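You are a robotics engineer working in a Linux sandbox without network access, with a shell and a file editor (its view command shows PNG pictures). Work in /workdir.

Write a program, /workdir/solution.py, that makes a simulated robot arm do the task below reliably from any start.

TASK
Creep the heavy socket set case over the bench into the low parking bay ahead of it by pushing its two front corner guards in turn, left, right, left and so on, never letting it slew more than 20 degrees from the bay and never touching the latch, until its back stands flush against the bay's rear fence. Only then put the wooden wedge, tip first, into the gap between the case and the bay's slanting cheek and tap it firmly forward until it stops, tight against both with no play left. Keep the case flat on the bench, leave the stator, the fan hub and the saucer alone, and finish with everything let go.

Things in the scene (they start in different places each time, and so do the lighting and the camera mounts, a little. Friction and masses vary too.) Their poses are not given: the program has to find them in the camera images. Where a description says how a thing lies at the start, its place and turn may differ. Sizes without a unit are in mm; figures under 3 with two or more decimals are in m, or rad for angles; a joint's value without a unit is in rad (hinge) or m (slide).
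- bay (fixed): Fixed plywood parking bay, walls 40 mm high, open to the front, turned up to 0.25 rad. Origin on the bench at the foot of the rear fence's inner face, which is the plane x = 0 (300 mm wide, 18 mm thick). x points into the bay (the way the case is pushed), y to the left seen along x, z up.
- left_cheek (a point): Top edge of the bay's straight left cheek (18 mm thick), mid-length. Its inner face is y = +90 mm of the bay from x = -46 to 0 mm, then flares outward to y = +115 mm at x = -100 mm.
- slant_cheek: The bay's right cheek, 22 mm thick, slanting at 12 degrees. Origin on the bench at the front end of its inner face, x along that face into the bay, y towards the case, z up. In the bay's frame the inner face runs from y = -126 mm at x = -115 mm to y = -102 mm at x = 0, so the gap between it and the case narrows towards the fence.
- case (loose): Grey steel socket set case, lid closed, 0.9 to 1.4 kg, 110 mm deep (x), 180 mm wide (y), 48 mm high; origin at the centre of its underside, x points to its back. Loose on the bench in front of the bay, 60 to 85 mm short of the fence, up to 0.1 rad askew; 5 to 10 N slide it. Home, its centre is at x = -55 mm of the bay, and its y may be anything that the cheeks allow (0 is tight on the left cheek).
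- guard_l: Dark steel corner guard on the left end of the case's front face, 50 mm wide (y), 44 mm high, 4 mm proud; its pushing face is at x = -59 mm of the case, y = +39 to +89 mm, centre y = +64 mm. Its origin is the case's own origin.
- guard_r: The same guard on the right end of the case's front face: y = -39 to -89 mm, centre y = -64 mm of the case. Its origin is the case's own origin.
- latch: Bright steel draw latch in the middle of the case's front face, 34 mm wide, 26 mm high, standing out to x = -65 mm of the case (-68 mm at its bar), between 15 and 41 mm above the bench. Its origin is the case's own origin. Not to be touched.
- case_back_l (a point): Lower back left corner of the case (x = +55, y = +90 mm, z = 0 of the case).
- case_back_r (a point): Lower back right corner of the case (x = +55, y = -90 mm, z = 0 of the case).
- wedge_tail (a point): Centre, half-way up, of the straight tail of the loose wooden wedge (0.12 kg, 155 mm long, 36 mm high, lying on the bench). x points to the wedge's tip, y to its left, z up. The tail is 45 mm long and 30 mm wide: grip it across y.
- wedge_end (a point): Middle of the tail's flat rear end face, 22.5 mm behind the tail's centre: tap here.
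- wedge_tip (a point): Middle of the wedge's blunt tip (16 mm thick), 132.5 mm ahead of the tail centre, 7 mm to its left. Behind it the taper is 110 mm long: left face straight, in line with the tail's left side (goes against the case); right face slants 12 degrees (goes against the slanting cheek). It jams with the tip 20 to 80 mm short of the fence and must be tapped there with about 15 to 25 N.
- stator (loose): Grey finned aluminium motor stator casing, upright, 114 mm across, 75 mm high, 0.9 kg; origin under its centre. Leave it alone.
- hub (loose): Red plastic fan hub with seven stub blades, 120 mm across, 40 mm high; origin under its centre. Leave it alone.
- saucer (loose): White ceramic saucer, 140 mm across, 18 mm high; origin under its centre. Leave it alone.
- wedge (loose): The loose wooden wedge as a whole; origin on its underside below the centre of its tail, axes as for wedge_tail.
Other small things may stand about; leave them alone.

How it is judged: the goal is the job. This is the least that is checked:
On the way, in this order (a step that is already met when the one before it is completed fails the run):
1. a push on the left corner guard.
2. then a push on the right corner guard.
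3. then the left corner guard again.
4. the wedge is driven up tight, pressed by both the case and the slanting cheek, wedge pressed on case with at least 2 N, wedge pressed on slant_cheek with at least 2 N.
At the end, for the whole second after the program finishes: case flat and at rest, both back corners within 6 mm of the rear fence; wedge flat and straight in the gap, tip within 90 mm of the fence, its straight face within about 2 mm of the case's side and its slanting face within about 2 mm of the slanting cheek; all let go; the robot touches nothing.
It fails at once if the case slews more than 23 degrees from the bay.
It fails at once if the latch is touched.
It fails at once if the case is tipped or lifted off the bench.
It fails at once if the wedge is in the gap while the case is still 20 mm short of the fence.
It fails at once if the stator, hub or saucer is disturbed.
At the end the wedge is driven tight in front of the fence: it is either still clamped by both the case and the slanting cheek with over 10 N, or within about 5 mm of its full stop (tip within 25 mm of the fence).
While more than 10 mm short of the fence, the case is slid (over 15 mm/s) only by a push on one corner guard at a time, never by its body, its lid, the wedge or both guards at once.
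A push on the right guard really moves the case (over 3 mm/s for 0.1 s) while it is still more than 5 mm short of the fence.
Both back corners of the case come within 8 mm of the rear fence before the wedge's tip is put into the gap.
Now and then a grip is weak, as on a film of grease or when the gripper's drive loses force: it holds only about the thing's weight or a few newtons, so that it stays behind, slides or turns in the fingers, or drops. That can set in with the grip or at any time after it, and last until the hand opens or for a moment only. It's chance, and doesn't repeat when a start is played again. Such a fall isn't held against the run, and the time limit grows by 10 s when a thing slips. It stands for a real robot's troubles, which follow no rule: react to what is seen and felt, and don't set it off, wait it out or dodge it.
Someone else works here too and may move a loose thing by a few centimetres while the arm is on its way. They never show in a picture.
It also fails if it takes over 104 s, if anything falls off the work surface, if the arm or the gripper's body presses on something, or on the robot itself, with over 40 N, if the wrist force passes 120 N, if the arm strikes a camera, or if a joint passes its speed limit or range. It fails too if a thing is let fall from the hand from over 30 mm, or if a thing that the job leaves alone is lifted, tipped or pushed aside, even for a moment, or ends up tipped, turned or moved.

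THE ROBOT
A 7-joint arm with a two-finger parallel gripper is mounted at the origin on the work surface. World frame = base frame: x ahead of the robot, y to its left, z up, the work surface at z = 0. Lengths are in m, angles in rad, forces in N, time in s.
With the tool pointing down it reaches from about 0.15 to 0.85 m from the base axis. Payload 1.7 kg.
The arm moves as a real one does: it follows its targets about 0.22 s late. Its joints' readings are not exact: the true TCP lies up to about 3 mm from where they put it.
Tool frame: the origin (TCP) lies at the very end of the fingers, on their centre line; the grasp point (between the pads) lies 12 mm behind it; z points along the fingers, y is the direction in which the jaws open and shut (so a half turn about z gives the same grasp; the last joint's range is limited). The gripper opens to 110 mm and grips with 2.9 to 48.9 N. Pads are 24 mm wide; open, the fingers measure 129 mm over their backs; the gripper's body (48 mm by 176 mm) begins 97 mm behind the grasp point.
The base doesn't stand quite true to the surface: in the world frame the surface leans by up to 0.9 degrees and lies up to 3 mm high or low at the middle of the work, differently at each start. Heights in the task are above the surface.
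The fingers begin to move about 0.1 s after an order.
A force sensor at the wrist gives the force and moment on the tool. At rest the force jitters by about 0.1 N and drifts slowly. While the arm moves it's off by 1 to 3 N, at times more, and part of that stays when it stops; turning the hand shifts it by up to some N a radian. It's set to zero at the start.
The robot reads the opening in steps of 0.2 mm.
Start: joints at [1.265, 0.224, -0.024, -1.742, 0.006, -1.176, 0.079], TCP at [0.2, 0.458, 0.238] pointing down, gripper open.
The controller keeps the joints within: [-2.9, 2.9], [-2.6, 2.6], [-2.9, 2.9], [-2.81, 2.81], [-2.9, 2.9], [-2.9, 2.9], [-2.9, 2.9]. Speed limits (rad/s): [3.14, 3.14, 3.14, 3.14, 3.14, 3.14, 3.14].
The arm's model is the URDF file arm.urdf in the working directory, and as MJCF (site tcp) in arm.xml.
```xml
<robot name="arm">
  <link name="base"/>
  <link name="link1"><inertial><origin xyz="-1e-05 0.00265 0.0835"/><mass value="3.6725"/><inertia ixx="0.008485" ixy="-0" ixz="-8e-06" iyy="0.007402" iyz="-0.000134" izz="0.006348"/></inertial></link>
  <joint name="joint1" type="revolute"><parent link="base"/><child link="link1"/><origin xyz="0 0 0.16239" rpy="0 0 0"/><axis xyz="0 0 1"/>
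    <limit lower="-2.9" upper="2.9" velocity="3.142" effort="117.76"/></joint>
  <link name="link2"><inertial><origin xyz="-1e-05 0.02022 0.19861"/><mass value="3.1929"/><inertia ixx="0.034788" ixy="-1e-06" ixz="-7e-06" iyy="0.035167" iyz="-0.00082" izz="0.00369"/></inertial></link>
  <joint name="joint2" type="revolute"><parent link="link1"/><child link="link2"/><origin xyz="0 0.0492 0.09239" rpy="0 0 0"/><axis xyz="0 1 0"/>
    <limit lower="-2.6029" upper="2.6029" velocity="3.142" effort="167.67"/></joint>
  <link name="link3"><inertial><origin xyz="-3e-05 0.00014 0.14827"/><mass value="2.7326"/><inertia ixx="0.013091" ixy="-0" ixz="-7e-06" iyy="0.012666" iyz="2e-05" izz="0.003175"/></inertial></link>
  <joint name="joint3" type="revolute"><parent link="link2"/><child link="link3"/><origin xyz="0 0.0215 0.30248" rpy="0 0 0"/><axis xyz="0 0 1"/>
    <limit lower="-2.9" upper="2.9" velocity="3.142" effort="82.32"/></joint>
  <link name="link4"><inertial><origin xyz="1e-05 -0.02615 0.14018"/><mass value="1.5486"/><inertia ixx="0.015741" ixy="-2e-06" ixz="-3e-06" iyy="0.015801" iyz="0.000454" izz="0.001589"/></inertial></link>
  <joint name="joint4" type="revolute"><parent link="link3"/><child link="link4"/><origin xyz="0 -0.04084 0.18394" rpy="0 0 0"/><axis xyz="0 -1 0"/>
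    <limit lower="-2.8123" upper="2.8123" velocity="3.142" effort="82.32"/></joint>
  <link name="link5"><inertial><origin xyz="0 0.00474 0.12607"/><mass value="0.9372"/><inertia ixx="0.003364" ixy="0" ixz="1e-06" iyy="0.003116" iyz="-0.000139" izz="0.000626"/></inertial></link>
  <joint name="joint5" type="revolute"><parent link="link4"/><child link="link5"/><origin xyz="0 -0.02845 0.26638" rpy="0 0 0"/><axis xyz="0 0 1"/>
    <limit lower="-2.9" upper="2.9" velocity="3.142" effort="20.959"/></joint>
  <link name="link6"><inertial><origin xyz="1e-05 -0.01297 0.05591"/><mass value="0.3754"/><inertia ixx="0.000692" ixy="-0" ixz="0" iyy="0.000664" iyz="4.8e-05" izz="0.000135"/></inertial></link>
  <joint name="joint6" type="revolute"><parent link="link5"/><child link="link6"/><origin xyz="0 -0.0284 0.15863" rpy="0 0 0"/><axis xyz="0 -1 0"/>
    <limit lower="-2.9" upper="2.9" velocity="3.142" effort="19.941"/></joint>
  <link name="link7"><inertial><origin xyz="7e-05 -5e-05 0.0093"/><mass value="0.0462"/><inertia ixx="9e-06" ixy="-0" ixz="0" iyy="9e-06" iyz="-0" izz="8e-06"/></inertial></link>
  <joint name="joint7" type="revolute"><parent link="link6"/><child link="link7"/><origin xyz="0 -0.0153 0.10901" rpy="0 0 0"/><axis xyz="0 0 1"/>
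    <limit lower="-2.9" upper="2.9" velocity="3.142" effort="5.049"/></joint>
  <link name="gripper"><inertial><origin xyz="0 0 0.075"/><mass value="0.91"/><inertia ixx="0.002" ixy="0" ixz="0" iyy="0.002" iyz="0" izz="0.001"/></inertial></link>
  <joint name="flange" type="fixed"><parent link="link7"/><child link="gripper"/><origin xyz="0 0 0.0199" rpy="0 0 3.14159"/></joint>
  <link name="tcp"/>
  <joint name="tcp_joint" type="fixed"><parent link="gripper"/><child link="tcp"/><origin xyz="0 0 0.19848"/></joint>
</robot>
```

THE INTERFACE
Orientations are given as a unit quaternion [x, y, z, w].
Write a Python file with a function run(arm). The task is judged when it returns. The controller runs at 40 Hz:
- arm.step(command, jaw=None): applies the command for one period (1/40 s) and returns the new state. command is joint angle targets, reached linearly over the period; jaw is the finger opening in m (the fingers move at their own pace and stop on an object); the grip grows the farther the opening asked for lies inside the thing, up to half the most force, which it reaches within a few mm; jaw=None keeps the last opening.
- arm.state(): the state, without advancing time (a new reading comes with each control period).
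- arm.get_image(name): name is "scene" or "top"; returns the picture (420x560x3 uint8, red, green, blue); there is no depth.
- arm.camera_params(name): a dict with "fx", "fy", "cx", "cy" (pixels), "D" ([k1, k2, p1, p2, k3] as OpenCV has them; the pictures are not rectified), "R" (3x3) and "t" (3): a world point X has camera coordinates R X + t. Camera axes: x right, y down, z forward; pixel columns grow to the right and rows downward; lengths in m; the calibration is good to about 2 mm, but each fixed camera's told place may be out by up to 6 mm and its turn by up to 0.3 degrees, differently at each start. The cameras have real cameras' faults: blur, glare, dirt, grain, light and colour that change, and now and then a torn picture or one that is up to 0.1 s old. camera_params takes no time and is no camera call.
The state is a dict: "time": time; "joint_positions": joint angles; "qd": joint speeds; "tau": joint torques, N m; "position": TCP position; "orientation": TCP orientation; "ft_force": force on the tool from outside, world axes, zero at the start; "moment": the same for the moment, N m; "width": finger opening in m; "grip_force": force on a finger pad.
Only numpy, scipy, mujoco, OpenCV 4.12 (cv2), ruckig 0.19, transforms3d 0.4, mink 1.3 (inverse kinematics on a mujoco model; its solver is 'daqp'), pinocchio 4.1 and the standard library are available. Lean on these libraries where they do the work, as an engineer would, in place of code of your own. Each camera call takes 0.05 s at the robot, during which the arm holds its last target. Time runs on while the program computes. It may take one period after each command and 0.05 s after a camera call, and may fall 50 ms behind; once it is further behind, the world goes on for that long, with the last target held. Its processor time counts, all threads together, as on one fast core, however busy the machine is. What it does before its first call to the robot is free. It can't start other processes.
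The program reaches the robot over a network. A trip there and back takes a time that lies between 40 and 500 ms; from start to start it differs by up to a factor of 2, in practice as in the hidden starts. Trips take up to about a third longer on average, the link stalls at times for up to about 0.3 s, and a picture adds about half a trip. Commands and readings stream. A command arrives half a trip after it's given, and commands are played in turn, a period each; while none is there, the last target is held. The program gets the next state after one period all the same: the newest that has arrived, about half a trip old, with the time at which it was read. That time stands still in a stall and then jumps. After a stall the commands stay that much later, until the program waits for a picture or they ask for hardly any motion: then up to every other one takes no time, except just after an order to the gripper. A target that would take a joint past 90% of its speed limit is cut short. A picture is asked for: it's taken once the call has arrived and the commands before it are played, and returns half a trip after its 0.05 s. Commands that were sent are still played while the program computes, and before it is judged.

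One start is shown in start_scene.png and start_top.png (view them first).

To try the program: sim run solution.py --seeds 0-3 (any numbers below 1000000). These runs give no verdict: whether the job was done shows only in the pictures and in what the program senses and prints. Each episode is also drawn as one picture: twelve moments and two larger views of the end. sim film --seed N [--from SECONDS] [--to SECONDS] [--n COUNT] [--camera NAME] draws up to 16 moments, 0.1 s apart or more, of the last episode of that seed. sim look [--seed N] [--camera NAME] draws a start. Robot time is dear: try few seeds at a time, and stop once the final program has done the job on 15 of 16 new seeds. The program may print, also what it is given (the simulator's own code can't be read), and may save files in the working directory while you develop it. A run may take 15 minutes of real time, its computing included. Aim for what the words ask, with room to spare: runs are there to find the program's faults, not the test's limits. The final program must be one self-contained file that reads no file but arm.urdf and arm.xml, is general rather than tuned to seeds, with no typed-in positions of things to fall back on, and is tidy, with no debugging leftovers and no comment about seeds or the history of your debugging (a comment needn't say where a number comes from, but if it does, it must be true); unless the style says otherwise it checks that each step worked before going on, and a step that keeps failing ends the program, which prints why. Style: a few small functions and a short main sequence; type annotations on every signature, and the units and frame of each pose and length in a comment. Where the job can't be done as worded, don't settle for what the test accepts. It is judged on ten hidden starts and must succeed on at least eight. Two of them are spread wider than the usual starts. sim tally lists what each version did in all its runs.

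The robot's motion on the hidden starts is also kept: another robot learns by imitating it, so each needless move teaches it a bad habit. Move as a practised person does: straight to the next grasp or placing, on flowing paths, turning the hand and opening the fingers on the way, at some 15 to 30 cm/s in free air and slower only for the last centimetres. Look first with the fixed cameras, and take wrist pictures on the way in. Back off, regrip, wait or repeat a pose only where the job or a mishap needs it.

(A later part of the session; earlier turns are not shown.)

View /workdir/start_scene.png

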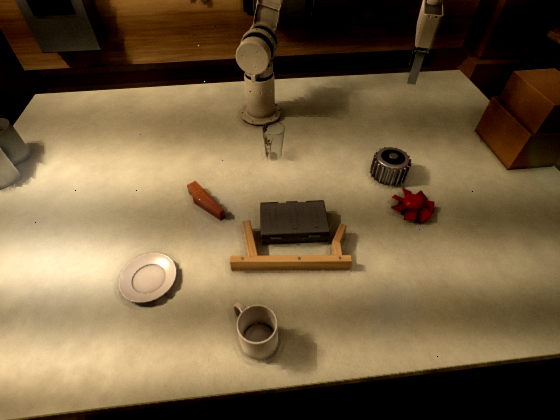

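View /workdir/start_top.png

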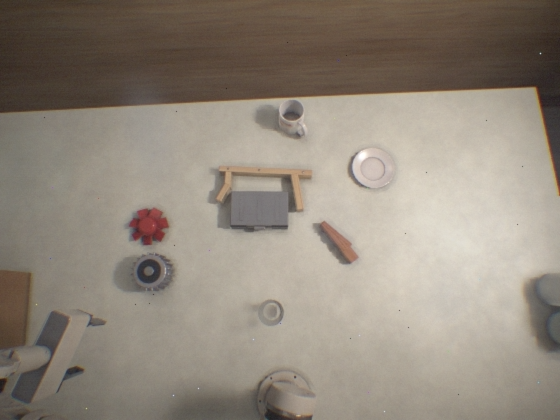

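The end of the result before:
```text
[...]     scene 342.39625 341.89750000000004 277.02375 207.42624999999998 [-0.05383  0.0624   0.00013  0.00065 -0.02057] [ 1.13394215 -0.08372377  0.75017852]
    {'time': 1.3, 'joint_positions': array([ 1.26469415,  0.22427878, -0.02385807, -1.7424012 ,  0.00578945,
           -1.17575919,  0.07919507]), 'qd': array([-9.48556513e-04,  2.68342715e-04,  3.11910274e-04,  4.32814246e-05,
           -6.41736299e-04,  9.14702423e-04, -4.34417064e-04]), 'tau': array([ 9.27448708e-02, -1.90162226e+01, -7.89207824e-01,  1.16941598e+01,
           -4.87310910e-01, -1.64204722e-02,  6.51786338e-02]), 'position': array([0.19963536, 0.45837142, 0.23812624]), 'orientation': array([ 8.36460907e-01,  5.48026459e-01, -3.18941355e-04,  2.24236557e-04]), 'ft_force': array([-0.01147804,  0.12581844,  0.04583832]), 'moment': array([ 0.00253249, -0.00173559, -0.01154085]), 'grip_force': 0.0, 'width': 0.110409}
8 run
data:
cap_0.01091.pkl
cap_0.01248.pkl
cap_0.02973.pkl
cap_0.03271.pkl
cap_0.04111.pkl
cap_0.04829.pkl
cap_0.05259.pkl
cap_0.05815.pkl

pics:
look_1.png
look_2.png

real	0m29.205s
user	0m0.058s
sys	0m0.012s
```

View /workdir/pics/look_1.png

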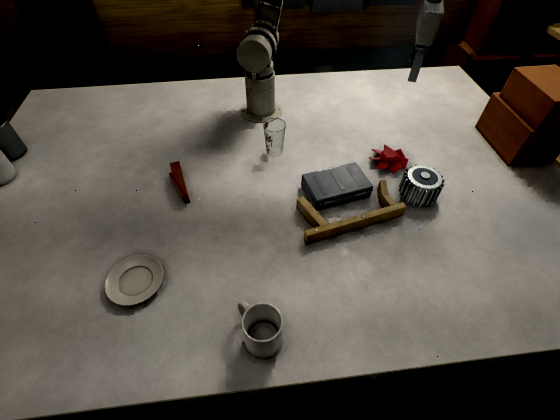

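```bash
cd /workdir; cd data; i=0; for k in 0.01248 0.01091 0.02973 0.04829 0.05259 0.03271 0.04111 0.05815; do mv cap_$k.pkl s$i.pkl; i=$((i+1)); done; cd ..
cat > dev/mont.py <<'E'
import pickle,cv2,numpy as np
for n,(x0,y0) in (('top',(110,90)),('scene',(110,110))):
    t=[]
    for i in range(8):
        d=pickle.load(open(f'data/s{i}.pkl','rb'))
        im=d['img'][n][0][y0:y0+240,x0:x0+330,::-1]
        t.append(cv2.resize(im,None,fx=1.5,fy=1.5,interpolation=cv2.INTER_CUBIC))
    cv2.imwrite(f'pics/m_{n}.png',np.vstack([np.hstack(t[:4]),np.hstack(t[4:])]))
d=pickle.load(open(f'data/s0.pkl','rb'))
a=[cv2.resize(np.mean(d['img'][n],0).astype('uint8')[y:y+130,x:x+200,::-1],None,fx=6,fy=6,interpolation=cv2.INTER_CUBIC) for n,x,y in(('top',190,145),('scene',170,165))]
cv2.imwrite('pics/z.png',np.vstack(a))
E
python dev/mont.py
```

View /workdir/pics/m_top.png

View /workdir/pics/m_scene.png

View /workdir/pics/z.png

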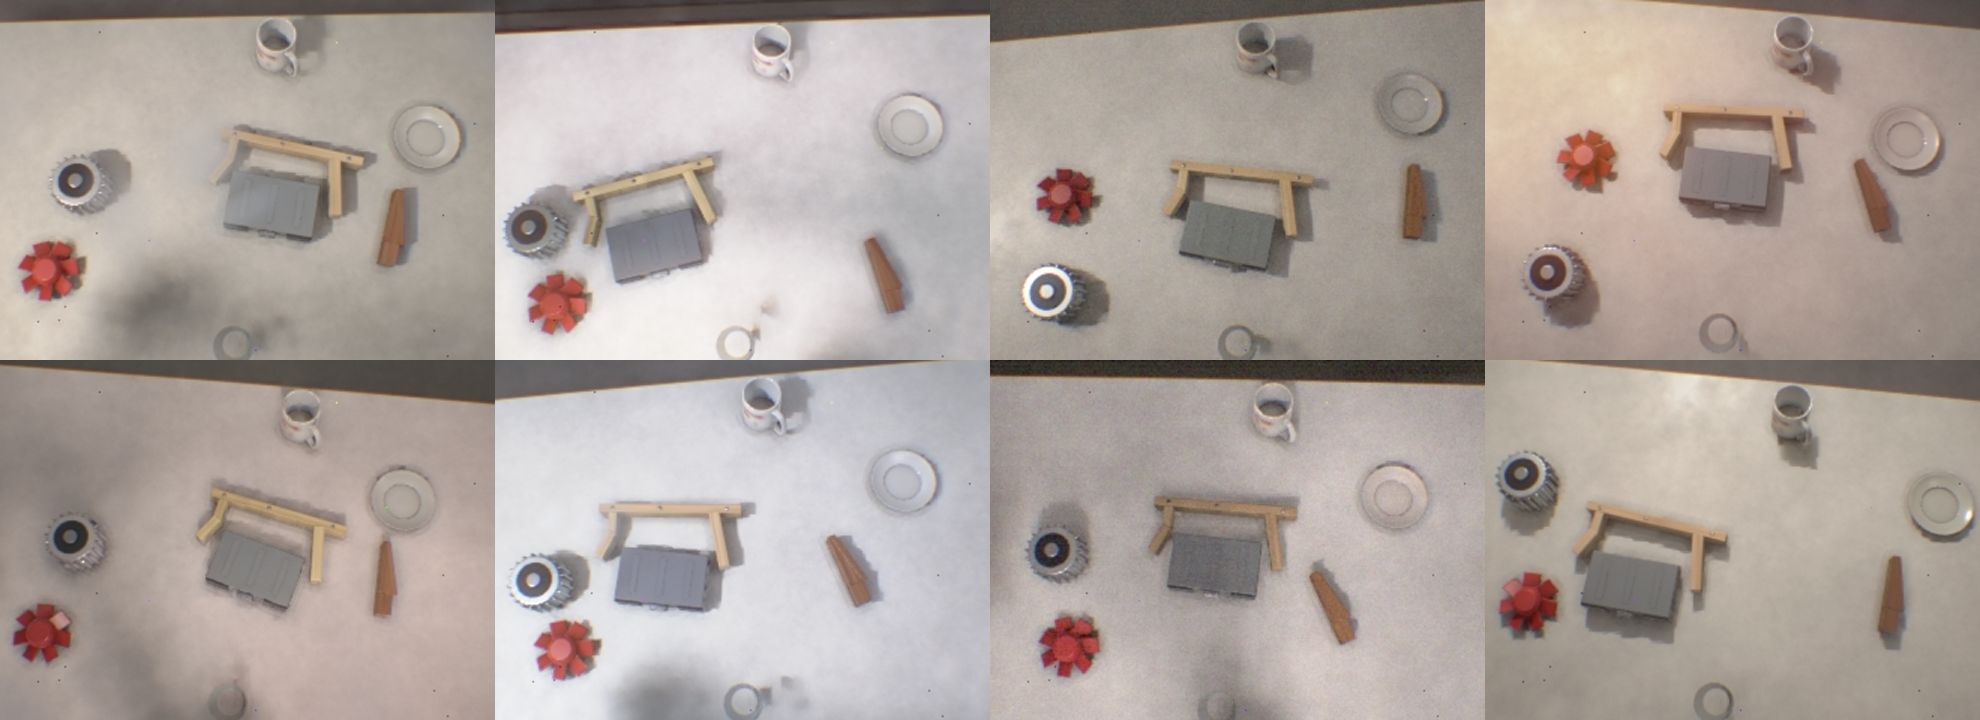

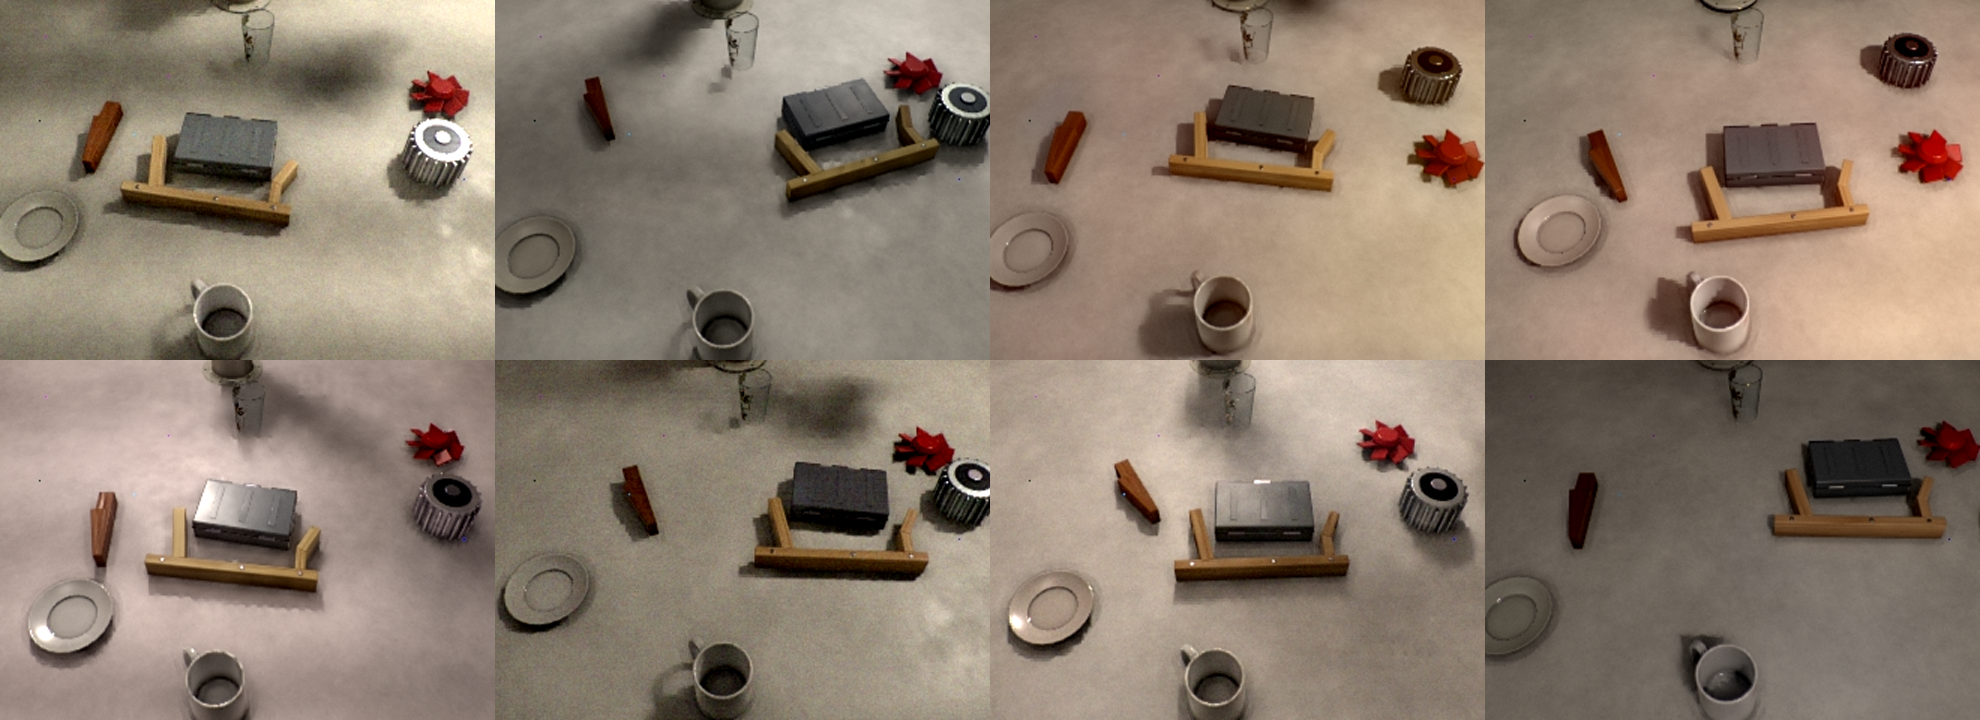

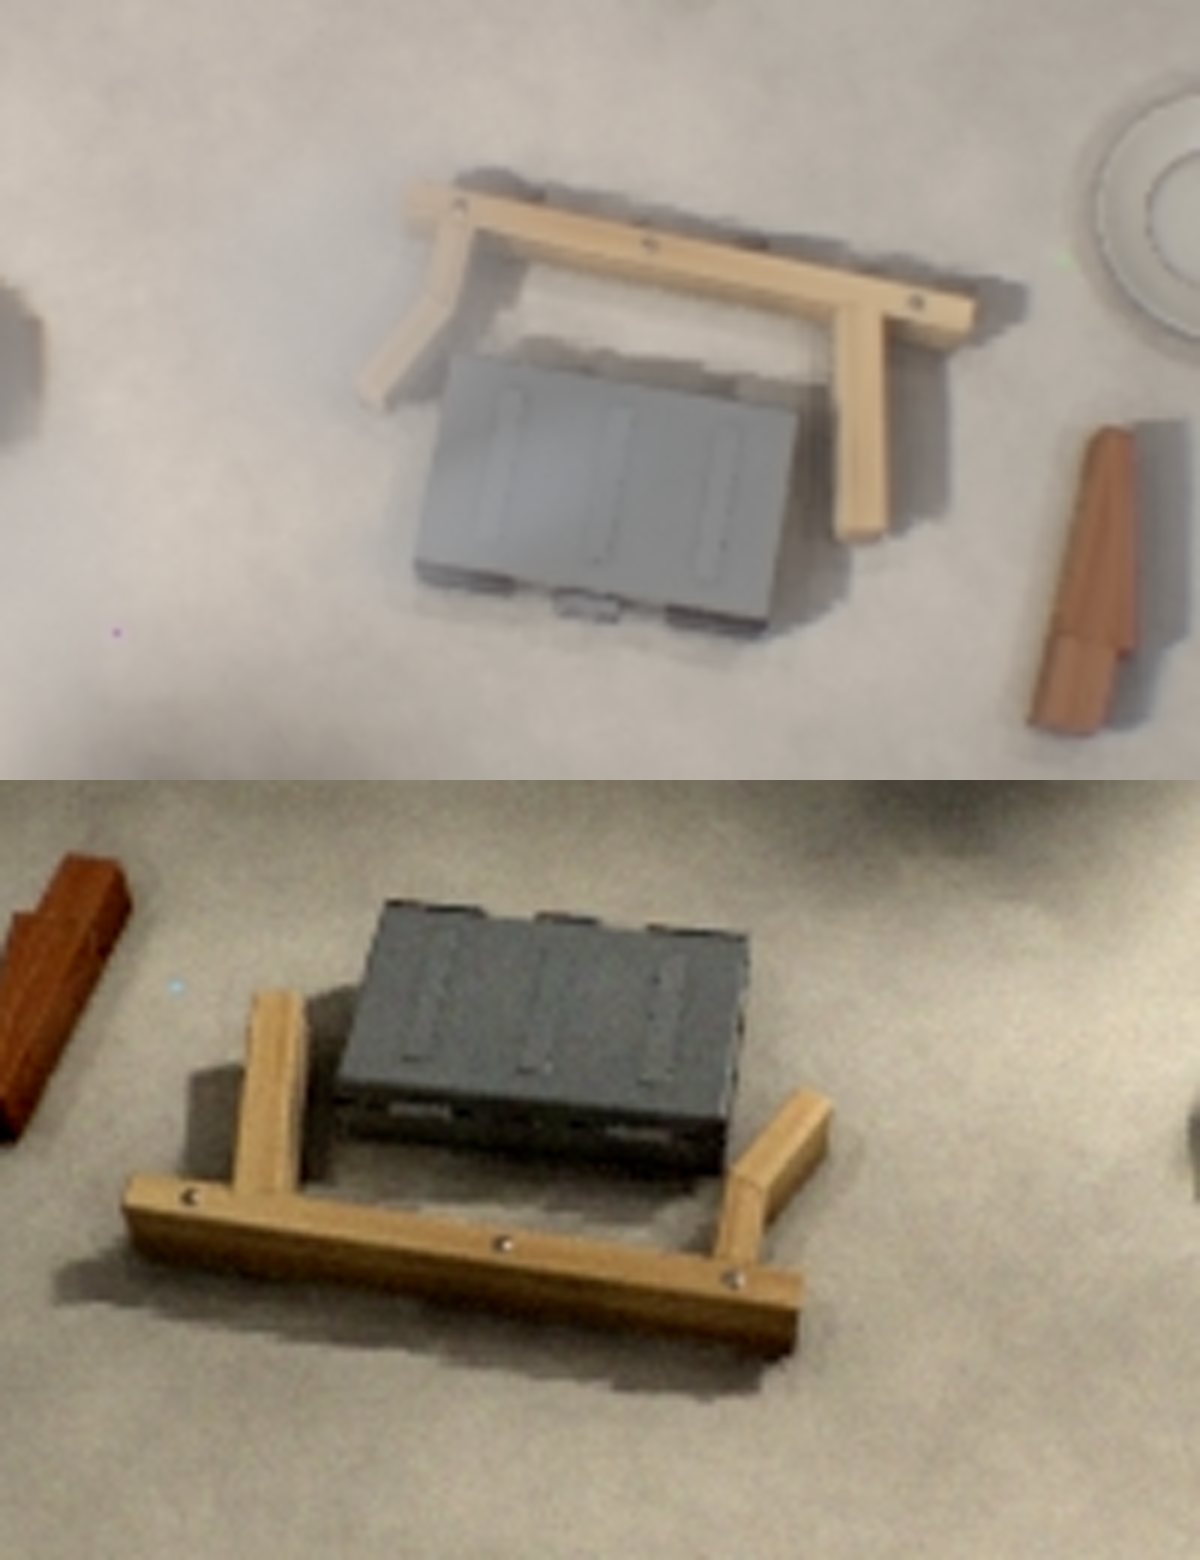

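```bash
cd /workdir; cat > dev/vis.py <<'E'
from __future__ import annotations
from dataclasses import dataclass
from typing import Any, Callable
import cv2
import numpy as np
from scipy.optimize import least_squares

Array = np.ndarray
cv2.setNumThreads(1)

# ---------------------------------------------------------------- shapes
# A planar pose is [x, y, yaw] in m and rad; it is in the world frame unless a comment says otherwise.


def place(pose: Array, points: Any) -> Array:
    """Points [x, y, ...] (m) of the frame at `pose`, given in the frame that `pose` is in."""
    out = np.array(points, float)
    c, s = np.cos(pose[2]), np.sin(pose[2])
    out[..., :2] = out[..., :2] @ np.array([[c, s], [-s, c]]) + pose[:2]
    return out


def compose(frame: Array, pose: Any) -> Array:
    """A planar pose of `frame`, given in the frame that `frame` is in."""
    return place(frame, pose) + [0, 0, frame[2]]


def relative(frame: Array, pose: Array) -> Array:
    """A planar pose given in `frame`: the inverse of compose."""
    out = place(np.array([0, 0, -frame[2]]), pose - frame)
    out[2] = (out[2] + np.pi) % (2 * np.pi) - np.pi
    return out


class Shape:
    """Upright convex prisms of one height, standing on the bench; all in m, in the thing's own frame."""

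    def __init__(self, name: str, height: float, outlines_mm: list, tint: tuple) -> None:
        self.name, self.height = name, height
        self.tint = np.array(tint, float)  # weights on log red, green, blue that set it off from the bench
        self.planes, inner, points, tangents = [], [], [], []
        for outline in outlines_mm:  # corners run anticlockwise
            corners = np.c_[np.array(outline) / 1000, np.zeros(len(outline))]
            sides = np.roll(corners, -1, 0) - corners
            lengths = np.linalg.norm(sides, axis=1)
            normals = np.cross(sides / lengths[:, None], [0, 0, 1])
            self.planes.append(np.r_[np.c_[normals, -(normals * corners).sum(1)], [[0, 0, 1, -height]]])
            inner += list((corners + corners.mean(0)) / 2) + [corners.mean(0)]
            for corner, side, length in zip(corners, sides, lengths):
                count = max(1, round(length / 0.014))
                for z in (0, height):
                    points += [corner + side * (i + 0.5) / count + [0, 0, z] for i in range(count)]
                    tangents += [side / length] * count
                points += [corner + [0, 0, height * share] for share in (0.3, 0.7)]
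                tangents += [np.array([0, 0, 1.0])] * 2
        points, tangents = np.array(points), np.array(tangents)
        probe = points * [1, 1, 0.99]
        joint = sum((probe @ p[:, :3].T + p[:, 3]).max(1) < 0.001 for p in self.planes) > 1
        self.points, self.tangents, self.inner = points[~joint], tangents[~joint], np.array(inner)

    def hides(self, pose: Array, eye: Array, points: Array) -> Array:
        """Which world points (m) the thing at `pose` hides from the world point `eye`."""
        back = relative(pose, np.zeros(3))
        start = place(back, points)
        ray = place(back, eye) - start
        hidden = np.zeros(len(points), bool)
        for planes in self.planes:
            rate = ray @ planes[:, :3].T + 1e-12
            cross = -(start @ planes[:, :3].T + planes[:, 3] + 0.0003) / rate
            enter = np.where(rate < 0, cross, 0).max(1).clip(0)
            hidden |= enter < np.where(rate > 0, cross, 1).min(1)
        return hidden


BAY = Shape("bay", 0.040, [
    [(0, -170), (18, -170), (18, 130), (0, 130)],
    [(-46, 90), (0, 90), (0, 108), (-46, 108)],
    [(-100, 115), (-46, 90), (-38.4, 106.3), (-92.4, 131.3)],
    [(-119.6, -147.5), (0, -124.3), (0, -101.8), (-115, -126.2)]], (1.5, 0, -1.5))
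CASE = Shape("case", 0.048, [[(-55, -90), (55, -90), (55, 90), (-55, 90)]], (-0.3, -0.3, 0))
WEDGE = Shape("wedge", 0.036, [
    [(-22.5, -15), (22.5, -15), (22.5, 15), (-22.5, 15)],
    [(22.5, -24.4), (132.5, -1), (132.5, 15), (22.5, 15)]], (2, -2, 0))

# ---------------------------------------------------------------- seeing


class Camera:
    """A fixed camera with its latest picture, undistorted."""

    def __init__(self, name: str, params: dict) -> None:
        self.name = name
        self.matrix = np.array([[params["fx"], 0, params["cx"]], [0, params["fy"], params["cy"]], [0, 0, 1]])
        self.rotation, self.shift = np.array(params["R"]), np.array(params["t"])  # world to camera, m
        self.maps = cv2.initUndistortRectifyMap(self.matrix, np.array(params["D"]), None, self.matrix,
                                                (560, 420), cv2.CV_32FC1)

    def load(self, picture: Array) -> None:
        flat = cv2.remap(picture.astype(np.float32), *self.maps, cv2.INTER_CUBIC).clip(0)
        self.log = cv2.log(cv2.GaussianBlur(flat, (0, 0), 0.6) + 12)
        # Brightness and two boosted colour differences: shadows show in the first only.
        self.image = cv2.transform(cv2.sqrt(flat + 12), np.array([[1, 1, 1], [3, 0, -3], [1.5, -3, 1.5]]) / 15)

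    def eye(self) -> Array:
        return -self.rotation.T @ self.shift

    def project(self, points: Array) -> Array:
        """Pixels of world points (m)."""
        rays = (points @ self.rotation.T + self.shift) @ self.matrix.T
        return rays[..., :2] / rays[..., 2:]


def sample(image: Array, pixels: Array) -> Array:
    return cv2.remap(image, pixels.astype(np.float32), None, cv2.INTER_LINEAR, borderMode=cv2.BORDER_REPLICATE)


def search(camera: Camera, shape: Shape, centre: Array, reach: float, turn: float) -> Array:
    """The pose within `reach` (m) and `turn` (rad) of the pose `centre` whose top face matches the picture best."""
    cell, bins = 0.003, 12
    rim = shape.points[:, 2] == shape.height
    size = np.linalg.norm(shape.points[:, :2], axis=1).max()
    half, margin = round(reach / cell), round(size / cell) + 2
    axis = np.arange(-half - margin, half + margin + 1) * cell
    grid = np.stack(np.broadcast_arrays(centre[0] + axis[:, None], centre[1] + axis, shape.height), -1)
    pixels = camera.project(grid)
    plan = cv2.GaussianBlur(sample(camera.image, pixels), (0, 0), 0.9)
    dx, dy = np.gradient(plan, axis=(0, 1))
    xx, xy, yy = (np.einsum("ijk,ijk->ij", a, b) for a, b in ((dx, dx), (dx, dy), (dy, dy)))
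    size = np.sqrt(xx + yy) + 1e-6
    edges = [((yy - xx) * np.float32(np.cos(2 * a)) - 2 * xy * np.float32(np.sin(2 * a))).clip(0)
             / (size * (size + 0.06)) for a in np.arange(bins) * np.pi / bins]
    tint = sample(camera.log, pixels) @ shape.tint.astype(np.float32)
    tint = (tint - np.median(tint[::4, ::4])).clip(-0.5, 0.5)

    def mean_at(maps: list, points: Array) -> Array:
        cells = np.round(points[:, :2] / cell).astype(int) + margin
        return sum(m[i:i + 2 * half + 1, j:j + 2 * half + 1] for m, (i, j) in zip(maps, cells)) / len(cells)

    best, pose = -np.inf, centre
    for yaw in centre[2] + np.linspace(-turn, turn, 2 * round(turn / 0.04) + 1):
        turned = np.array([0, 0, yaw])
        headings = np.arctan2(shape.tangents[rim, 1], shape.tangents[rim, 0]) + yaw
        score = mean_at([edges[k] for k in np.round(headings / np.pi * bins).astype(int) % bins],
                        place(turned, shape.points[rim]))
        score += mean_at([tint] * len(shape.inner), place(turned, shape.inner))
        i, j = np.unravel_index(score.argmax(), score.shape)
        if score[i, j] > best:
            best, pose = score[i, j], np.array([centre[0] + (i - half) * cell, centre[1] + (j - half) * cell, yaw])
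    return pose


@dataclass
class Edges:
    """Points on a shape's edges (m, own frame) and the picture's edges nearest to them."""
    points: Array
    normals: Array  # unit vectors in the picture
    pixels: Array
    weights: Array

    def misses(self, camera: Camera, world: Array) -> Array:
        """Distances (pixels) from the picture's edges if the points lie at `world` (m)."""
        return ((camera.project(world) - self.pixels) * self.normals).sum(1)


def find_edges(camera: Camera, shape: Shape, poses: dict, spread: float) -> Edges:
    """Match the shape's visible edges to the picture's, looking about `spread` pixels to each side."""
    pose = poses[shape]
    world = place(pose, shape.points)
    seen = ~np.any([other.hides(at, camera.eye(), world) for other, at in poses.items()], 0)
    pixels = camera.project(world[seen])
    along = camera.project(place(pose, shape.points + 0.001 * shape.tangents)[seen]) - pixels
    scale = np.linalg.norm(along, axis=1)
    along /= scale[:, None]
    normals = along[:, ::-1] * [1, -1]
    offsets = np.arange(-6, 6.1, 0.5)
    line = pixels[:, None] + offsets[:, None] * normals[:, None]
    profile = np.mean([sample(camera.image, line + k * along[:, None]) for k in (-2, -1, 0, 1, 2)], 0)
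    slope = np.linalg.norm(profile[:, 3:] - profile[:, :-3], axis=2)
    left, mid, right = slope[:, :-2], slope[:, 1:-1], slope[:, 2:]
    peak = (offsets[4:-1] - 0.75) + 0.25 * (left - right) / np.minimum(left - 2 * mid + right, -1e-6)
    strength = (mid > left) * (mid >= right) * mid ** 2 / (mid ** 2 + 0.2 ** 2)
    merit = strength * np.exp(-0.5 * (peak / spread) ** 2)
    pick = np.arange(len(merit)), merit.argmax(1)
    found = pixels + peak[pick].clip(-6, 6)[:, None] * normals
    trust = np.where(shape.points[seen, 2] == 0, 0.4, 1) * (scale > 0.12)  # shadows blur the foot
    return Edges(shape.points[seen], normals, found, merit[pick] * trust), trust


def refine(camera: Camera, shape: Shape, poses: dict) -> tuple[Array, float]:
    """The shape's pose fitted to the picture's edges, and the share of its edges that were found there."""
    pose = poses[shape]
    for spread in (2.0, 1.4, 1.0, 0.8):
        edges, trust = find_edges(camera, shape, {**poses, shape: pose}, spread)
        pose = least_squares(lambda p: np.sqrt(edges.weights) * edges.misses(camera, place(p, edges.points)),
                             pose, method="lm", max_nfev=8).x
    return pose, edges.weights.sum() / trust.sum()
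E
cat > dev/t1.py <<'E'
import sys,pickle,time; sys.path.insert(0,'dev')
from vis import *
def draw(cam,raw,poses,Z=4):
    im=cv2.remap(raw,*cam.maps,cv2.INTER_CUBIC)[...,::-1]
    im=(255*(im/255.)**.7).astype('uint8')
    im=cv2.resize(im,None,fx=Z,fy=Z,interpolation=cv2.INTER_CUBIC); al=[]
    for s in poses:
        e,_=find_edges(cam,s,poses,.8); p=(cam.project(place(poses[s],e.points))+.5)*Z-.5; al+=list(p)
        for q,w in zip(p,e.weights): cv2.circle(im,tuple(np.round(q).astype(int)),1,(0,255,0) if w>.25 else (0,0,255),-1)
    c=((np.min(al,0)+np.max(al,0))/2).astype(int); 
    return cv2.getRectSubPix(im,(900,480),(float(c[0]),float(c[1])))
if __name__=='__main__':
  T=[]
  for i in range(8):
    d=pickle.load(open(f'data/s{i}.pkl','rb')); row=[]
    for n in('top','scene'):
        cam=Camera(n,d['cam'][n]); t=time.process_time(); cam.load(d['img'][n][0]); P={}
        P[BAY]=search(cam,BAY,np.array([.6,0,0]),.25,.5)
        P[CASE]=search(cam,CASE,compose(P[BAY],[-.13,0,0]),.06,.3)
        P[WEDGE]=search(cam,WEDGE,compose(P[BAY],[-.15,-.3,0]),.2,1.5)
        t1=time.process_time();Q=[]
        for s in P: P[s],q=refine(cam,s,P);Q.append(q)
        f=lambda p:np.round(p*[1e3,1e3,57.3],1)
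        print(i,n[:3],f(P[BAY]),f(relative(P[BAY],P[CASE])),f(relative(P[BAY],P[WEDGE])),np.round(Q,2),'%.2f %.2f'%(t1-t,time.process_time()-t1))
        row.append(draw(cam,d['img'][n][0],P))
    T.append(np.hstack(row))
  cv2.imwrite('pics/f0.png',np.vstack(T[:4]));cv2.imwrite('pics/f1.png',np.vstack(T[4:]))
E
OMP_NUM_THREADS=1 python dev/t1.py
```

View /workdir/pics/f0.png

```text
0 top [650.3 -76.9 -14.2] [-120.2   -5.8    2.4] [-164.9 -253.4   -2.3] [0.44 0.38 0.29] 0.46 0.04
0 sce [637.3 -77.4 -13.7] [-122.2   -5.6    2.5] [-165.2 -257.1   -2.2] [0.67 0.63 0.74] 0.25 0.04
1 top [579.1 233.8  12.8] [-130.3  -10.3   -0.9] [-364.3 -448.4    1. ] [0.59 0.42 0.45] 0.16 0.04
1 sce [589.1 224.7  13.1] [-133.4   -9.8   -1.2] [-3.672e+02 -4.459e+02  2.000e-01] [0.77 0.74 0.81] 0.13 0.03
2 top [602.4   7.3 -11.7] [-125.3   -7.4   -5.1] [ -66.5 -379.9   -5.1] [0.53 0.58 0.27] 0.15 0.04
2 sce [596.4  10.9 -11.3] [-124.7   -6.4   -4.3] [ -64.2 -382.5   -1.9] [0.71 0.74 0.65] 0.15 0.04
3 top [703.4  55.3   2.4] [-137.9   -9.8   -3.9] [-210.4 -333.2   18.1] [0.47 0.51 0.18] 0.14 0.03
3 sce [703.2  58.8   2.5] [-135.9   -9.7   -3.9] [-204.6 -333.9   16.9] [0.71 0.65 0.75] 0.15 0.04
4 top [645.7 -20.9 -12.1] [-122.2  -11.2   -3.8] [-116.4 -282.9    8.8] [0.43 0.36 0.41] 0.14 0.02
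4 sce [644.4 -19.5 -11.9] [-71.2   8.9 -18.8] [-120.3 -288.2    8.8] [0.73 0.22 0.8 ] 0.11 0.02
5 top [653.5 161.6  -6.3] [-134.6  -10.9   -2.9] [-166.3 -413.7   22.8] [0.45 0.37 0.49] 0.11 0.03
5 sce [652.9 161.4  -5.5] [-139.8  -10.8   -5. ] [-164.7 -414.2   22.5] [0.74 0.74 0.74] 0.11 0.03
6 top [650.9  40.8  -3.6] [-114.2   -9.9   -1.7] [-227.2 -279.1   28.4] [0.46 0.47 0.37] 0.11 0.03
6 sce [653.9  43.   -3.3] [-82.7 -10.2  -1.8] [-230.7 -280.9   27.5] [0.76 0.53 0.82] 0.12 0.03
7 top [596.5 206.4  -7.8] [-132.6   -7.5    3.7] [  -7.3 -105.1   78.9] [0.51 0.47 0.24] 0.12 0.03
7 sce [591.3 211.5  -7.4] [-135.1   -6.1    3.1] [  18.  -150.6   79.1] [0.57 0.66 0.36] 0.12 0.03
```

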